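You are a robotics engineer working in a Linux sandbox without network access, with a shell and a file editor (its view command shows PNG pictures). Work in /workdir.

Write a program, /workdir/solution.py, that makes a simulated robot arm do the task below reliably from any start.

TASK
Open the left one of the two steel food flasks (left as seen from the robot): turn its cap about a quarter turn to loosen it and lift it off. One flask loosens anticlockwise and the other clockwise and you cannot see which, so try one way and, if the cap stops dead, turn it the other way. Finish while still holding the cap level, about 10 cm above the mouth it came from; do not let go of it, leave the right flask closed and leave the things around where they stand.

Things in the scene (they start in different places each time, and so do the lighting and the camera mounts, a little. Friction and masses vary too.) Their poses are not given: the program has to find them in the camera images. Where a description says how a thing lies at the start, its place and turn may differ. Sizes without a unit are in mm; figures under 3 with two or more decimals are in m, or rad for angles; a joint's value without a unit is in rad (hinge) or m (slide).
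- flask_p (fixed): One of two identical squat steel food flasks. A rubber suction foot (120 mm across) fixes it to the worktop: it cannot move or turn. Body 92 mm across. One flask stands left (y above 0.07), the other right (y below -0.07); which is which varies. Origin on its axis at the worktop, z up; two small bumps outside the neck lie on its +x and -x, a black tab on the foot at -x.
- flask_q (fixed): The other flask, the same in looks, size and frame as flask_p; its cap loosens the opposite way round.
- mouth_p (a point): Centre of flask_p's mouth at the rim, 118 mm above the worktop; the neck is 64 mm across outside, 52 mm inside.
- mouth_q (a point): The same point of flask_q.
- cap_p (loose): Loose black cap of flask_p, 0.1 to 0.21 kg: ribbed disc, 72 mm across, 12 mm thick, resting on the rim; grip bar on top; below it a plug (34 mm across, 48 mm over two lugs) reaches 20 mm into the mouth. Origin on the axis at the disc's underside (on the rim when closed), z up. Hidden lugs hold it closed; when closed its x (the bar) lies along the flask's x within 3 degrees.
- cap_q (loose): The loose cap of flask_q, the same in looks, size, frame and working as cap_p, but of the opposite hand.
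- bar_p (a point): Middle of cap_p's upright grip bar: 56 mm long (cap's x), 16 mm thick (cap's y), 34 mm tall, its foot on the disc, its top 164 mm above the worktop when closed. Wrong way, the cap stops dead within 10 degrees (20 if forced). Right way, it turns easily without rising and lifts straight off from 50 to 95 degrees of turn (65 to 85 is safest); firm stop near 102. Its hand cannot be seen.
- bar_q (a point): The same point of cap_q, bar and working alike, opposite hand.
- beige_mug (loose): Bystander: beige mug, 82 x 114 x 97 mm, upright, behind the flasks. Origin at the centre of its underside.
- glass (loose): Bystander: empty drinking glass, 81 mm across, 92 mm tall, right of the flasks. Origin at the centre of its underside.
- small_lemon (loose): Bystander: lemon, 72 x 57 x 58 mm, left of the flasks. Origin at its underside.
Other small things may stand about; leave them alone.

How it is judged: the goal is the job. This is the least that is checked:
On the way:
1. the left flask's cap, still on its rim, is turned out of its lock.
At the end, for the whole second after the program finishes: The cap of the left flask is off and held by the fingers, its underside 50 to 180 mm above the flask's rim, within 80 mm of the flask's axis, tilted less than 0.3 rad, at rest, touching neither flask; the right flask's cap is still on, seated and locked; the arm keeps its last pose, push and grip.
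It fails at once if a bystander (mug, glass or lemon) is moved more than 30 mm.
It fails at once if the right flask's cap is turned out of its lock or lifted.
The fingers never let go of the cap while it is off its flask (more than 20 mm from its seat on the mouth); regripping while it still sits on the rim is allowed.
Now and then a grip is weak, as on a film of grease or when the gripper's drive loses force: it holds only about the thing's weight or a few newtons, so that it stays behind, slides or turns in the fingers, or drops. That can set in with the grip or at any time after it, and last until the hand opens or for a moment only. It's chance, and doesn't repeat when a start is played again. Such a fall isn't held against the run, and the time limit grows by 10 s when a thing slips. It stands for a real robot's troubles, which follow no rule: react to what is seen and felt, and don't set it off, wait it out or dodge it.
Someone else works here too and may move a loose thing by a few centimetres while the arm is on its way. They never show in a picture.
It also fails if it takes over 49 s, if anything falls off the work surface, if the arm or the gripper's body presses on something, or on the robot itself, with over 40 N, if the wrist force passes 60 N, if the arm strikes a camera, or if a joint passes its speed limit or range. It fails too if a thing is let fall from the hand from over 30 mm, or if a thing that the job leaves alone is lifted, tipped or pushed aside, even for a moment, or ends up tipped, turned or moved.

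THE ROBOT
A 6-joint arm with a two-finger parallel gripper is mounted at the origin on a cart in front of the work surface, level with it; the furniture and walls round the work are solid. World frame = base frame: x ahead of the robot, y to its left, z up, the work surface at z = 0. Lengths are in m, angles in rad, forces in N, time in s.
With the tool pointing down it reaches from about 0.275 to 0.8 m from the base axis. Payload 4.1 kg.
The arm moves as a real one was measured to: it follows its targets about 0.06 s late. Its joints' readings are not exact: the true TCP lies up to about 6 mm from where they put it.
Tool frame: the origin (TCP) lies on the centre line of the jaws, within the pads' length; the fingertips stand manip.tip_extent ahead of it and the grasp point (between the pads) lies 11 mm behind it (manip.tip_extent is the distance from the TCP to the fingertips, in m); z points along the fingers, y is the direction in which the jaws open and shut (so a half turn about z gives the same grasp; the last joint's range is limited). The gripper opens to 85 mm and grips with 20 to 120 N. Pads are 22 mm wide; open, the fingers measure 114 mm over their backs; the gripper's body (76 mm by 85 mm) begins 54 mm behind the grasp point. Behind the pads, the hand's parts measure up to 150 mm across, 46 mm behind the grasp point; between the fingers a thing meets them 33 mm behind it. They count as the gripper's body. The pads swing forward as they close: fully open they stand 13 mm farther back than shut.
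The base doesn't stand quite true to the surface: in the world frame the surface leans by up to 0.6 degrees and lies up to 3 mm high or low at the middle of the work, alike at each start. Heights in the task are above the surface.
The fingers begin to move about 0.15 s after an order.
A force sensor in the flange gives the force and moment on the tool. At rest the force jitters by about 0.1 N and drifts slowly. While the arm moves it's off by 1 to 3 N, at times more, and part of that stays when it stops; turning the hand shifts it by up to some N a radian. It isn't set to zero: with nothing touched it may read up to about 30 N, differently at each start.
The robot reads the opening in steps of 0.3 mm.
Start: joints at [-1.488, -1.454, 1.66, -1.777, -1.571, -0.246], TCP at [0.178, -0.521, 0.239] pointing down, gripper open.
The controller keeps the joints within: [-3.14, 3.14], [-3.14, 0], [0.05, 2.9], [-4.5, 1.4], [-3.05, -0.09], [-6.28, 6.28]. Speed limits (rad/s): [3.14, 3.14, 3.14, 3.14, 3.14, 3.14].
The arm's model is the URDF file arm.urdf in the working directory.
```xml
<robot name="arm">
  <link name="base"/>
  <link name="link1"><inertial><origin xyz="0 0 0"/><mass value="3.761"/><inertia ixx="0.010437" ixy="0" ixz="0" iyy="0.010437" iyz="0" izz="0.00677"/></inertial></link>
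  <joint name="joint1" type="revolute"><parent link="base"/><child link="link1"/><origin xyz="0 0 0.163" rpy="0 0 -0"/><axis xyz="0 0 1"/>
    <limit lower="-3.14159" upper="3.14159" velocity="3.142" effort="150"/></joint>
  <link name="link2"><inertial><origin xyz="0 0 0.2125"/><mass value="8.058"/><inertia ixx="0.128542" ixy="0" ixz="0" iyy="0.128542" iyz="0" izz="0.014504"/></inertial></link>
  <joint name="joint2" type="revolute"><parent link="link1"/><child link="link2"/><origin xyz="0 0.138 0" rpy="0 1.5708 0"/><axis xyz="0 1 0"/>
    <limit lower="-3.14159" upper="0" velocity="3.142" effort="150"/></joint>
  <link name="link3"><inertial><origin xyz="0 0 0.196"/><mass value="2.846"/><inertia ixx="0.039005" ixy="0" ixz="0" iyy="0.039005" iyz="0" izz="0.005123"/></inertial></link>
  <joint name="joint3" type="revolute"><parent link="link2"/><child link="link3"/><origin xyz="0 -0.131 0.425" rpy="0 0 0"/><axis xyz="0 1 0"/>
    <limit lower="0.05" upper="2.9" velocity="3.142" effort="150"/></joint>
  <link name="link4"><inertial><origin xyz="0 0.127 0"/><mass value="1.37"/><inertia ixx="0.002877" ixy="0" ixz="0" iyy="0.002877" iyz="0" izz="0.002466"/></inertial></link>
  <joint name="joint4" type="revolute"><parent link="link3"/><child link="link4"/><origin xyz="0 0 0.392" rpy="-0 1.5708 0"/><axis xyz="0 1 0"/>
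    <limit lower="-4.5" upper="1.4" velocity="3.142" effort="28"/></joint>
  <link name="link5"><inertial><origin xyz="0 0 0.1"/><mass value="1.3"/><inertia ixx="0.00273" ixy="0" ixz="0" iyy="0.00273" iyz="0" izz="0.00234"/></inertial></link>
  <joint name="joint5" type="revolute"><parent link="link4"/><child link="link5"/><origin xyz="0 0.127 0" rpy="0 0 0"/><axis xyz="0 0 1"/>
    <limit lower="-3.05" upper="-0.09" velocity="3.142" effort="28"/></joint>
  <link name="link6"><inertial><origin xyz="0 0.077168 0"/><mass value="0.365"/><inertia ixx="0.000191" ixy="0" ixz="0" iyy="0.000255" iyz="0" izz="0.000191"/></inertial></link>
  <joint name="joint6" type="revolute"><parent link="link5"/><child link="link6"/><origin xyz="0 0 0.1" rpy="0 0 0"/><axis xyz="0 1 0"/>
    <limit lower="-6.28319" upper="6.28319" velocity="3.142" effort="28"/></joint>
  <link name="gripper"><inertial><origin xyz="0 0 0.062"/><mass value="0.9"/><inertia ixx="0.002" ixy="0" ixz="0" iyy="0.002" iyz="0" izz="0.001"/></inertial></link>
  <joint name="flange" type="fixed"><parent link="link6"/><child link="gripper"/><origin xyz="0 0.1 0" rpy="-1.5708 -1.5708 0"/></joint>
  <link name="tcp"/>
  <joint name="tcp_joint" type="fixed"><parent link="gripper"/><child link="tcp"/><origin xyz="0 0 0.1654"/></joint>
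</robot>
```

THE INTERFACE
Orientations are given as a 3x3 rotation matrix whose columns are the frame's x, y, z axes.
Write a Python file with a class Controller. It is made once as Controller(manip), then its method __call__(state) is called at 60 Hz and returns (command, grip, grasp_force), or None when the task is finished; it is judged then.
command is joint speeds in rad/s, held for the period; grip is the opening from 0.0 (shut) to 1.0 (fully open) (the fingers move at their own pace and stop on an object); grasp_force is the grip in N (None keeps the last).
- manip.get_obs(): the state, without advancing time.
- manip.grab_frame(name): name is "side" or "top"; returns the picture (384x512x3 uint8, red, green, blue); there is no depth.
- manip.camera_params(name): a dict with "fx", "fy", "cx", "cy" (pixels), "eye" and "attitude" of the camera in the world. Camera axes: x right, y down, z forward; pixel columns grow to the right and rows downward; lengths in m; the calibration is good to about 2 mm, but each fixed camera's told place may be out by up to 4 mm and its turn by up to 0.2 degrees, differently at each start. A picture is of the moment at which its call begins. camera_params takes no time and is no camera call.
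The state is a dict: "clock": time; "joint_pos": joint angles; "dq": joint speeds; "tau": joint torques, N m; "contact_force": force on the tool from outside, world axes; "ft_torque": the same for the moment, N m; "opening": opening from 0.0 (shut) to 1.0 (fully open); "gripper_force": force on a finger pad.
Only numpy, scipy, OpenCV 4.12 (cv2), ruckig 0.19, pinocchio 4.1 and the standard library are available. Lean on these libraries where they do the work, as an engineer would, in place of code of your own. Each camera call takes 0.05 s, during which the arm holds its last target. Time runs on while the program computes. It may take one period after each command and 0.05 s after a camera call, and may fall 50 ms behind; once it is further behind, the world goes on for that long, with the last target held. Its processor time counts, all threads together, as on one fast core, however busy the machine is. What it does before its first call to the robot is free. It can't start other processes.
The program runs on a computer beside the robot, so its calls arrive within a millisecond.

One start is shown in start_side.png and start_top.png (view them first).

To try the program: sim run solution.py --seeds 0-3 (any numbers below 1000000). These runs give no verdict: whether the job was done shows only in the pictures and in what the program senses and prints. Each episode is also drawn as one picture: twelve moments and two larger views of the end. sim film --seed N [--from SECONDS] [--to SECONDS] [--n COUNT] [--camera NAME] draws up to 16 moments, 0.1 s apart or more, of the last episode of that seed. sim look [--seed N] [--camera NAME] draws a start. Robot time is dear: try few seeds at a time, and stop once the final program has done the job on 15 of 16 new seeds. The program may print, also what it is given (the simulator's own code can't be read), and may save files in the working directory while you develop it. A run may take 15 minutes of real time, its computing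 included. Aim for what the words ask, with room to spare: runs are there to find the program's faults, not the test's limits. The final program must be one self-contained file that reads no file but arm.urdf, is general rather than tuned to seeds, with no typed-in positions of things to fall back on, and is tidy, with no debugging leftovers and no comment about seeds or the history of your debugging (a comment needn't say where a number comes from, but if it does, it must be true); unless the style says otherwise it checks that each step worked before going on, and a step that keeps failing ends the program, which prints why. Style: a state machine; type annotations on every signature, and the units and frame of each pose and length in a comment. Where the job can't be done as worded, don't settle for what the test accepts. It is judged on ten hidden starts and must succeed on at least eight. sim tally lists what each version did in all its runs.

View /workdir/start_side.png

View /workdir/start_top.png

```bash
cd /workdir; ls -la; sim --help; sim run --help; sim look --help; sim film --help; python -V; nproc
```

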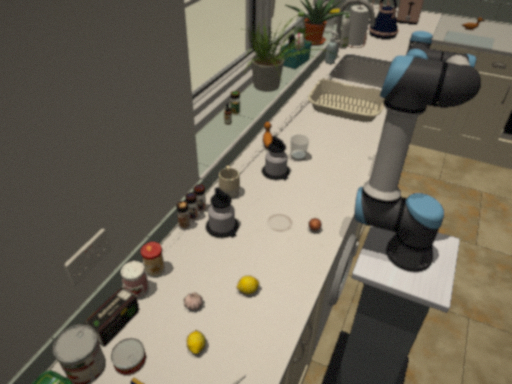

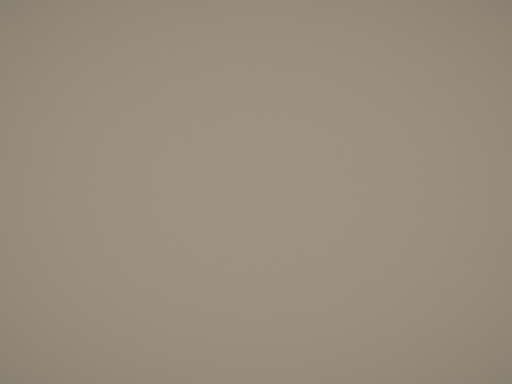

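```text
total 504
drwxr-xr-x  3 agent agent   4096 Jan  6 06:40 .
drwxr-xr-x 23 root  root    4096 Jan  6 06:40 ..
-rw-r--r--  1 agent agent   2853 Jan  1  1970 arm.urdf
drwxr-xr-x  2 agent agent   4096 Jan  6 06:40 pics
-rw-r--r--  1 agent agent 312042 Jan  1  1970 start_side.png
-rw-r--r--  1 agent agent 183408 Jan  1  1970 start_top.png
usage: sim [-h] {run,look,film,tally} ...

positional arguments:
  {run,look,film,tally}

options:
  -h, --help            show this help message and exit
usage: sim run [-h] [--seeds SEEDS] [--film] program

positional arguments:
  program

options:
  -h, --help     show this help message and exit
  --seeds SEEDS
  --film
usage: sim look [-h] [--seed SEED] [--camera CAMERA]

options:
  -h, --help       show this help message and exit
  --seed SEED
  --camera CAMERA
usage: sim film [-h] [--seed SEED] [--from START] [--to STOP] [--n N]
                [--camera CAMERA]

options:
  -h, --help       show this help message and exit
  --seed SEED
  --from START
  --to STOP
  --n N
  --camera CAMERA
Python 3.13.15
4
```

```bash
cd /workdir; ls pics; cat > probe.py <<'E'
import numpy as np, cv2, time
class Controller:
    def __init__(s,m):
        s.m=m
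        np.set_printoptions(precision=4,suppress=True)
        print([a for a in dir(m) if not a.startswith('_')], m.tip_extent)
        print(m.get_obs())
        for n in ('side','top'):
            print(n,m.camera_params(n))
        t=int(time.time()*1000)
        for n in ('side','top'):
            cv2.imwrite(f'data/{t}_{n}.png',m.grab_frame(n)[...,::-1])
    def __call__(s,st): return None
E
mkdir -p data; sim run probe.py --seeds 0-1; ls data pics
```

```text
seed 0: ran (1.4 s)
  peaks (forces smoothed over 0.04 s; joint_speed as a share of its limit): {'wrist_N': 0.03, 'joint_speed': 0.0}
  printed:
    ['MotionError', 'camera_params', 'get_obs', 'grab_frame', 'tip_extent'] 0.008
    {'clock': 0.0, 'joint_pos': array([-1.4881, -1.4535,  1.66  , -1.7773, -1.5708, -0.2462]), 'dq': array([ 0.0006, -0.0009, -0.0022, -0.0006, -0.0021,  0.    ]), 'tau': array([  0.2288, -28.2208, -22.5726,  -2.5415,  -0.0142,   0.0207]), 'contact_force': array([ 3.0873,  5.687 , -9.51  ]), 'ft_torque': array([ 0.1874, -0.0159,  0.0519]), 'gripper_force': 0.0, 'opening': 0.9985011709601873}
    side {'fx': 428.47492869279506, 'fy': 428.47492869279506, 'cx': 256.6357544927831, 'cy': 188.6334243014684, 'eye': array([0.0635, 1.1225, 1.0428]), 'attitude': array([[-0.9263, -0.222 ,  0.3045],
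           [-0.3767,  0.5634, -0.7353],
           [-0.0083, -0.7958, -0.6055]])}
    top {'fx': 482.79339121163525, 'fy': 482.79339121163525, 'cx': 252.3218211732331, 'cy': 194.21662905602804, 'eye': array([-0.5812, -0.2262,  1.5755]), 'attitude': array([[ 0.2268, -0.7619,  0.6067],
           [-0.9739, -0.1851,  0.1316],
           [ 0.0121, -0.6207, -0.7839]])}
seed 1: ran (1.4 s)
  peaks (forces smoothed over 0.04 s; joint_speed as a share of its limit): {'wrist_N': 0.03, 'joint_speed': 0.0}
  printed:
    ['MotionError', 'camera_params', 'get_obs', 'grab_frame', 'tip_extent'] 0.008
    {'clock': 0.0, 'joint_pos': array([-1.4881, -1.4535,  1.66  , -1.7773, -1.5708, -0.2461]), 'dq': array([-0.0008,  0.0001, -0.0019,  0.0002,  0.002 ,  0.0019]), 'tau': array([  0.24  , -28.2886, -22.547 ,  -2.5338,   0.0429,   0.0481]), 'contact_force': array([ 0.7787, -5.5976, -2.457 ]), 'ft_torque': array([0.0166, 0.0007, 0.012 ]), 'gripper_force': 0.0, 'opening': 0.9985011709601873}
    side {'fx': 428.47492869279506, 'fy': 428.47492869279506, 'cx': 256.6357544927831, 'cy': 188.6334243014684, 'eye': array([0.0811, 1.1278, 1.0657]), 'attitude': array([[-0.9318, -0.2222,  0.287 ],
           [-0.3629,  0.5762, -0.7323],
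           [-0.0026, -0.7866, -0.6175]])}
    top {'fx': 482.79339121163525, 'fy': 482.79339121163525, 'cx': 252.3218211732331, 'cy': 194.21662905602804, 'eye': array([-0.5789, -0.2376,  1.5727]), 'attitude': array([[ 0.2056, -0.777 ,  0.595 ],
           [-0.9786, -0.1596,  0.1297],
           [-0.0058, -0.6089, -0.7932]])}
2 run
data:
1799217630525_side.png
1799217630525_top.png
1799217630664_side.png
1799217630664_top.png

pics:
```

```bash
cd /workdir; sim run probe.py --seeds 2-13 | grep -E "seed|eye"; sim look --seed 1; sim look --seed 2 --camera top;  ls pics; python -c "
import cv2,glob,numpy as np
for n in ('side','top'):
    f=sorted(glob.glob(f'data/*_{n}.png'))[:12]
    I=[cv2.imread(x) for x in f]
    cv2.imwrite(f'm_{n}.png',np.vstack([np.hstack(I[i*4:i*4+4]) for i in range(3)]))
"
```

View /workdir/m_side.png

View /workdir/m_top.png

```text
seed 2: ran (1.4 s)
    side {'fx': 428.47492869279506, 'fy': 428.47492869279506, 'cx': 256.6357544927831, 'cy': 188.6334243014684, 'eye': array([0.0856, 1.1215, 1.0605]), 'attitude': array([[-0.9246, -0.2235,  0.3084],
    top {'fx': 482.79339121163525, 'fy': 482.79339121163525, 'cx': 252.3218211732331, 'cy': 194.21662905602804, 'eye': array([-0.5944, -0.244 ,  1.5994]), 'attitude': array([[ 0.2051, -0.7737,  0.5995],
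seed 3: ran (1.4 s)
    side {'fx': 428.47492869279506, 'fy': 428.47492869279506, 'cx': 256.6357544927831, 'cy': 188.6334243014684, 'eye': array([0.0632, 1.1181, 1.0569]), 'attitude': array([[-0.9079, -0.2788,  0.3131],
    top {'fx': 482.79339121163525, 'fy': 482.79339121163525, 'cx': 252.3218211732331, 'cy': 194.21662905602804, 'eye': array([-0.5789, -0.2446,  1.5947]), 'attitude': array([[ 0.227 , -0.7705,  0.5956],
seed 4: ran (1.4 s)
    side {'fx': 428.47492869279506, 'fy': 428.47492869279506, 'cx': 256.6357544927831, 'cy': 188.6334243014684, 'eye': array([0.0702, 1.1298, 1.0662]), 'attitude': array([[-0.9135, -0.2645,  0.3091],
    top {'fx': 482.79339121163525, 'fy': 482.79339121163525, 'cx': 252.3218211732331, 'cy': 194.21662905602804, 'eye': array([-0.5771, -0.2392,  1.5702]), 'attitude': array([[ 0.1904, -0.7717,  0.6068],
seed 5: ran (1.4 s)
    side {'fx': 428.47492869279506, 'fy': 428.47492869279506, 'cx': 256.6357544927831, 'cy': 188.6334243014684, 'eye': array([0.0931, 1.1177, 1.0505]), 'attitude': array([[-0.9313, -0.2175,  0.2921],
    top {'fx': 482.79339121163525, 'fy': 482.79339121163525, 'cx': 252.3218211732331, 'cy': 194.21662905602804, 'eye': array([-0.6033, -0.2384,  1.5996]), 'attitude': array([[ 0.2049, -0.7671,  0.6079],
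seed 6: ran (1.4 s)
    side {'fx': 428.47492869279506, 'fy': 428.47492869279506, 'cx': 256.6357544927831, 'cy': 188.6334243014684, 'eye': array([0.0672, 1.1157, 1.0655]), 'attitude': array([[-0.9178, -0.2519,  0.3068],
    top {'fx': 482.79339121163525, 'fy': 482.79339121163525, 'cx': 252.3218211732331, 'cy': 194.21662905602804, 'eye': array([-0.5947, -0.2576,  1.5992]), 'attitude': array([[ 0.253 , -0.7633,  0.5944],
seed 7: ran (1.4 s)
    side {'fx': 428.47492869279506, 'fy': 428.47492869279506, 'cx': 256.6357544927831, 'cy': 188.6334243014684, 'eye': array([0.0658, 1.1023, 1.036 ]), 'attitude': array([[-0.9128, -0.2638,  0.3119],
    top {'fx': 482.79339121163525, 'fy': 482.79339121163525, 'cx': 252.3218211732331, 'cy': 194.21662905602804, 'eye': array([-0.5771, -0.2277,  1.5688]), 'attitude': array([[ 0.1883, -0.7748,  0.6035],
seed 8: ran (1.4 s)
    side {'fx': 428.47492869279506, 'fy': 428.47492869279506, 'cx': 256.6357544927831, 'cy': 188.6334243014684, 'eye': array([0.0926, 1.1318, 1.0583]), 'attitude': array([[-0.9278, -0.2237,  0.2987],
    top {'fx': 482.79339121163525, 'fy': 482.79339121163525, 'cx': 252.3218211732331, 'cy': 194.21662905602804, 'eye': array([-0.6044, -0.231 ,  1.5894]), 'attitude': array([[ 0.1845, -0.7709,  0.6097],
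seed 9: ran (1.4 s)
    side {'fx': 428.47492869279506, 'fy': 428.47492869279506, 'cx': 256.6357544927831, 'cy': 188.6334243014684, 'eye': array([0.0827, 1.1021, 1.0505]), 'attitude': array([[-0.9103, -0.2729,  0.3113],
    top {'fx': 482.79339121163525, 'fy': 482.79339121163525, 'cx': 252.3218211732331, 'cy': 194.21662905602804, 'eye': array([-0.607 , -0.2443,  1.5956]), 'attitude': array([[ 0.2463, -0.7541,  0.6088],
seed 10: ran (1.4 s)
    side {'fx': 428.47492869279506, 'fy': 428.47492869279506, 'cx': 256.6357544927831, 'cy': 188.6334243014684, 'eye': array([0.0783, 1.141 , 1.0411]), 'attitude': array([[-0.9193, -0.2588,  0.2967],
    top {'fx': 482.79339121163525, 'fy': 482.79339121163525, 'cx': 252.3218211732331, 'cy': 194.21662905602804, 'eye': array([-0.5909, -0.2409,  1.6027]), 'attitude': array([[ 0.1844, -0.7761,  0.6031],
seed 11: ran (1.4 s)
    side {'fx': 428.47492869279506, 'fy': 428.47492869279506, 'cx': 256.6357544927831, 'cy': 188.6334243014684, 'eye': array([0.0681, 1.12  , 1.0457]), 'attitude': array([[-0.9122, -0.2618,  0.3151],
    top {'fx': 482.79339121163525, 'fy': 482.79339121163525, 'cx': 252.3218211732331, 'cy': 194.21662905602804, 'eye': array([-0.6013, -0.2401,  1.5698]), 'attitude': array([[ 0.2294, -0.757 ,  0.6118],
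seed 12: ran (1.4 s)
    side {'fx': 428.47492869279506, 'fy': 428.47492869279506, 'cx': 256.6357544927831, 'cy': 188.6334243014684, 'eye': array([0.0872, 1.1099, 1.0611]), 'attitude': array([[-0.9182, -0.2496,  0.3076],
    top {'fx': 482.79339121163525, 'fy': 482.79339121163525, 'cx': 252.3218211732331, 'cy': 194.21662905602804, 'eye': array([-0.5977, -0.2463,  1.6022]), 'attitude': array([[ 0.2414, -0.7594,  0.6042],
seed 13: ran (1.4 s)
    side {'fx': 428.47492869279506, 'fy': 428.47492869279506, 'cx': 256.6357544927831, 'cy': 188.6334243014684, 'eye': array([0.0906, 1.1047, 1.0454]), 'attitude': array([[-0.9237, -0.2288,  0.3074],
    top {'fx': 482.79339121163525, 'fy': 482.79339121163525, 'cx': 252.3218211732331, 'cy': 194.21662905602804, 'eye': array([-0.5796, -0.2533,  1.5777]), 'attitude': array([[ 0.2324, -0.7705,  0.5935],
picture: /workdir/pics/look_1.png
picture: /workdir/pics/look_2.png
look_1.png
look_2.png
```

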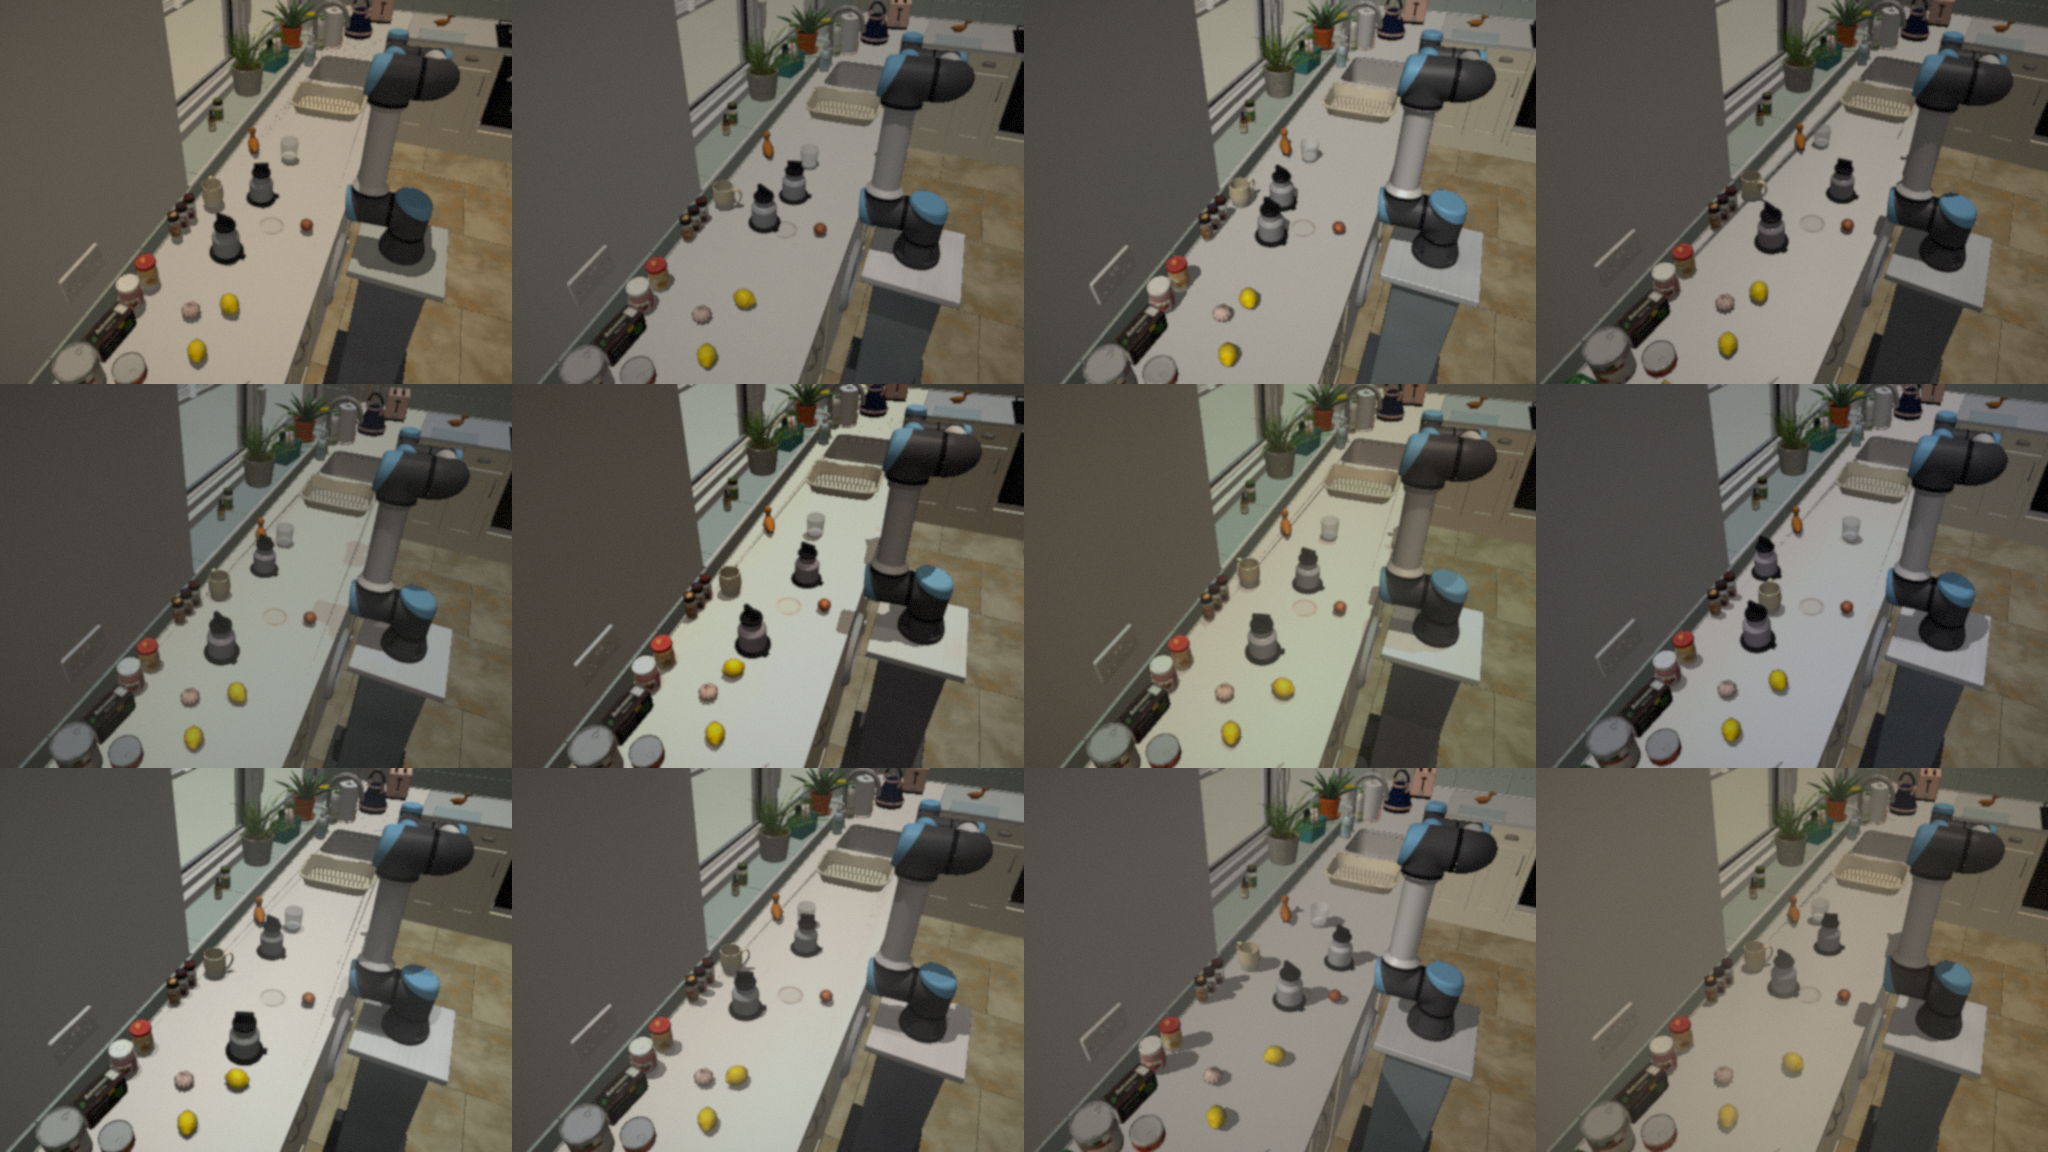

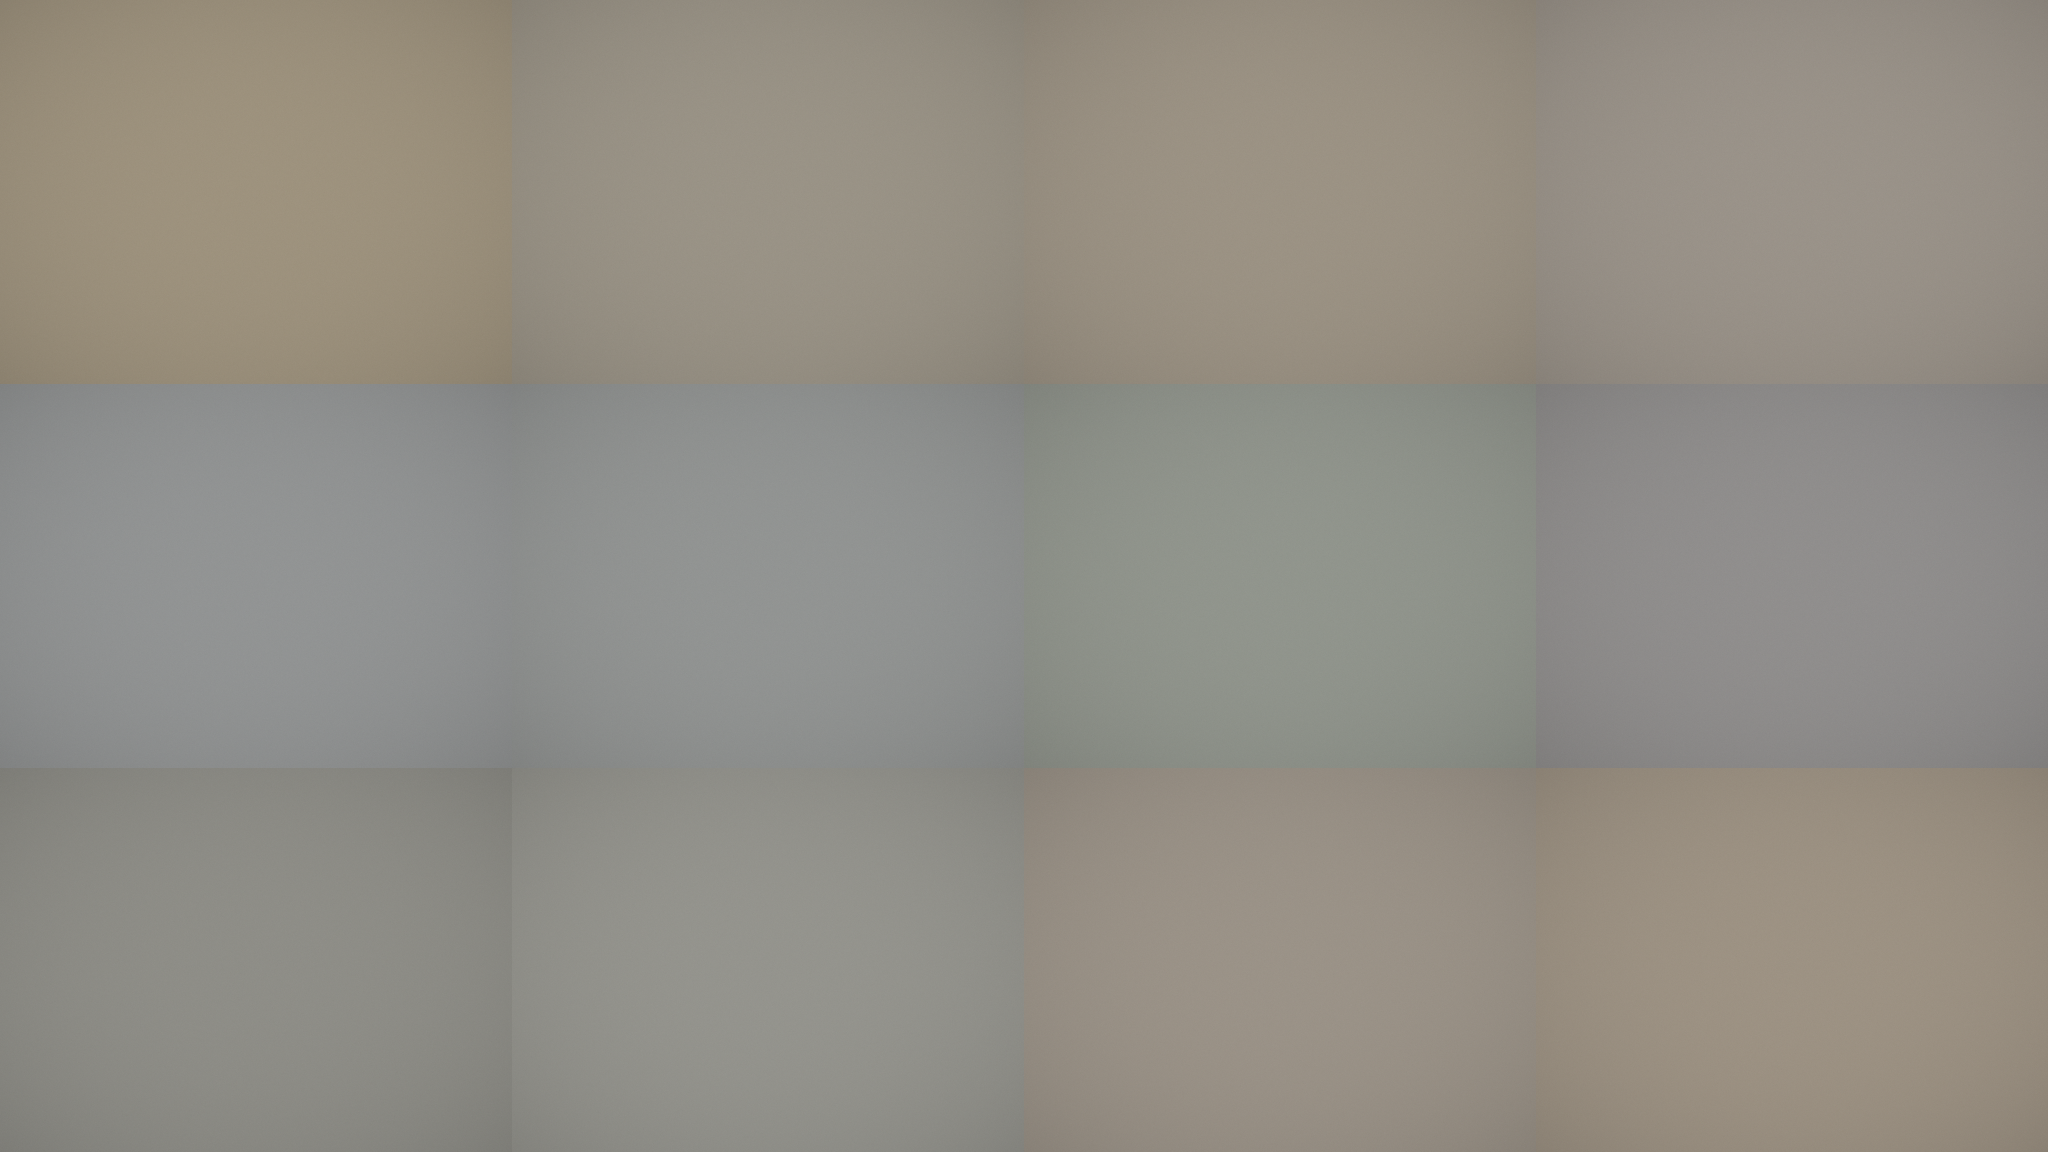

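```bash
cd /workdir; python -c "
import cv2,glob,numpy as np
f=sorted(glob.glob(f'data/*_side.png'))[:12]
c=[(226,240),(763-512,210),(1271-1024,222),(1771-1536,228),(221,638-384),(752-512,632-384),(1262-1024,638-384),(1757-1536,627-384),(245,1037-768),(746-512,996-768),(1290-1024,986-768),(1782-1536,974-768)]
I=[cv2.resize(cv2.imread(x)[v-32:v+32,u-32:u+32],None,fx=7,fy=7,interpolation=cv2.INTER_CUBIC) for x,(u,v) in zip(f,c)]
I=[(255*(i/255.)**0.7).astype(np.uint8) for i in I]
cv2.imwrite(f'm_side.png',np.vstack([np.hstack(I[i*4:i*4+4]) for i in range(3)]))
"
```

View /workdir/m_side.png

View /workdir/pics/look_1.png

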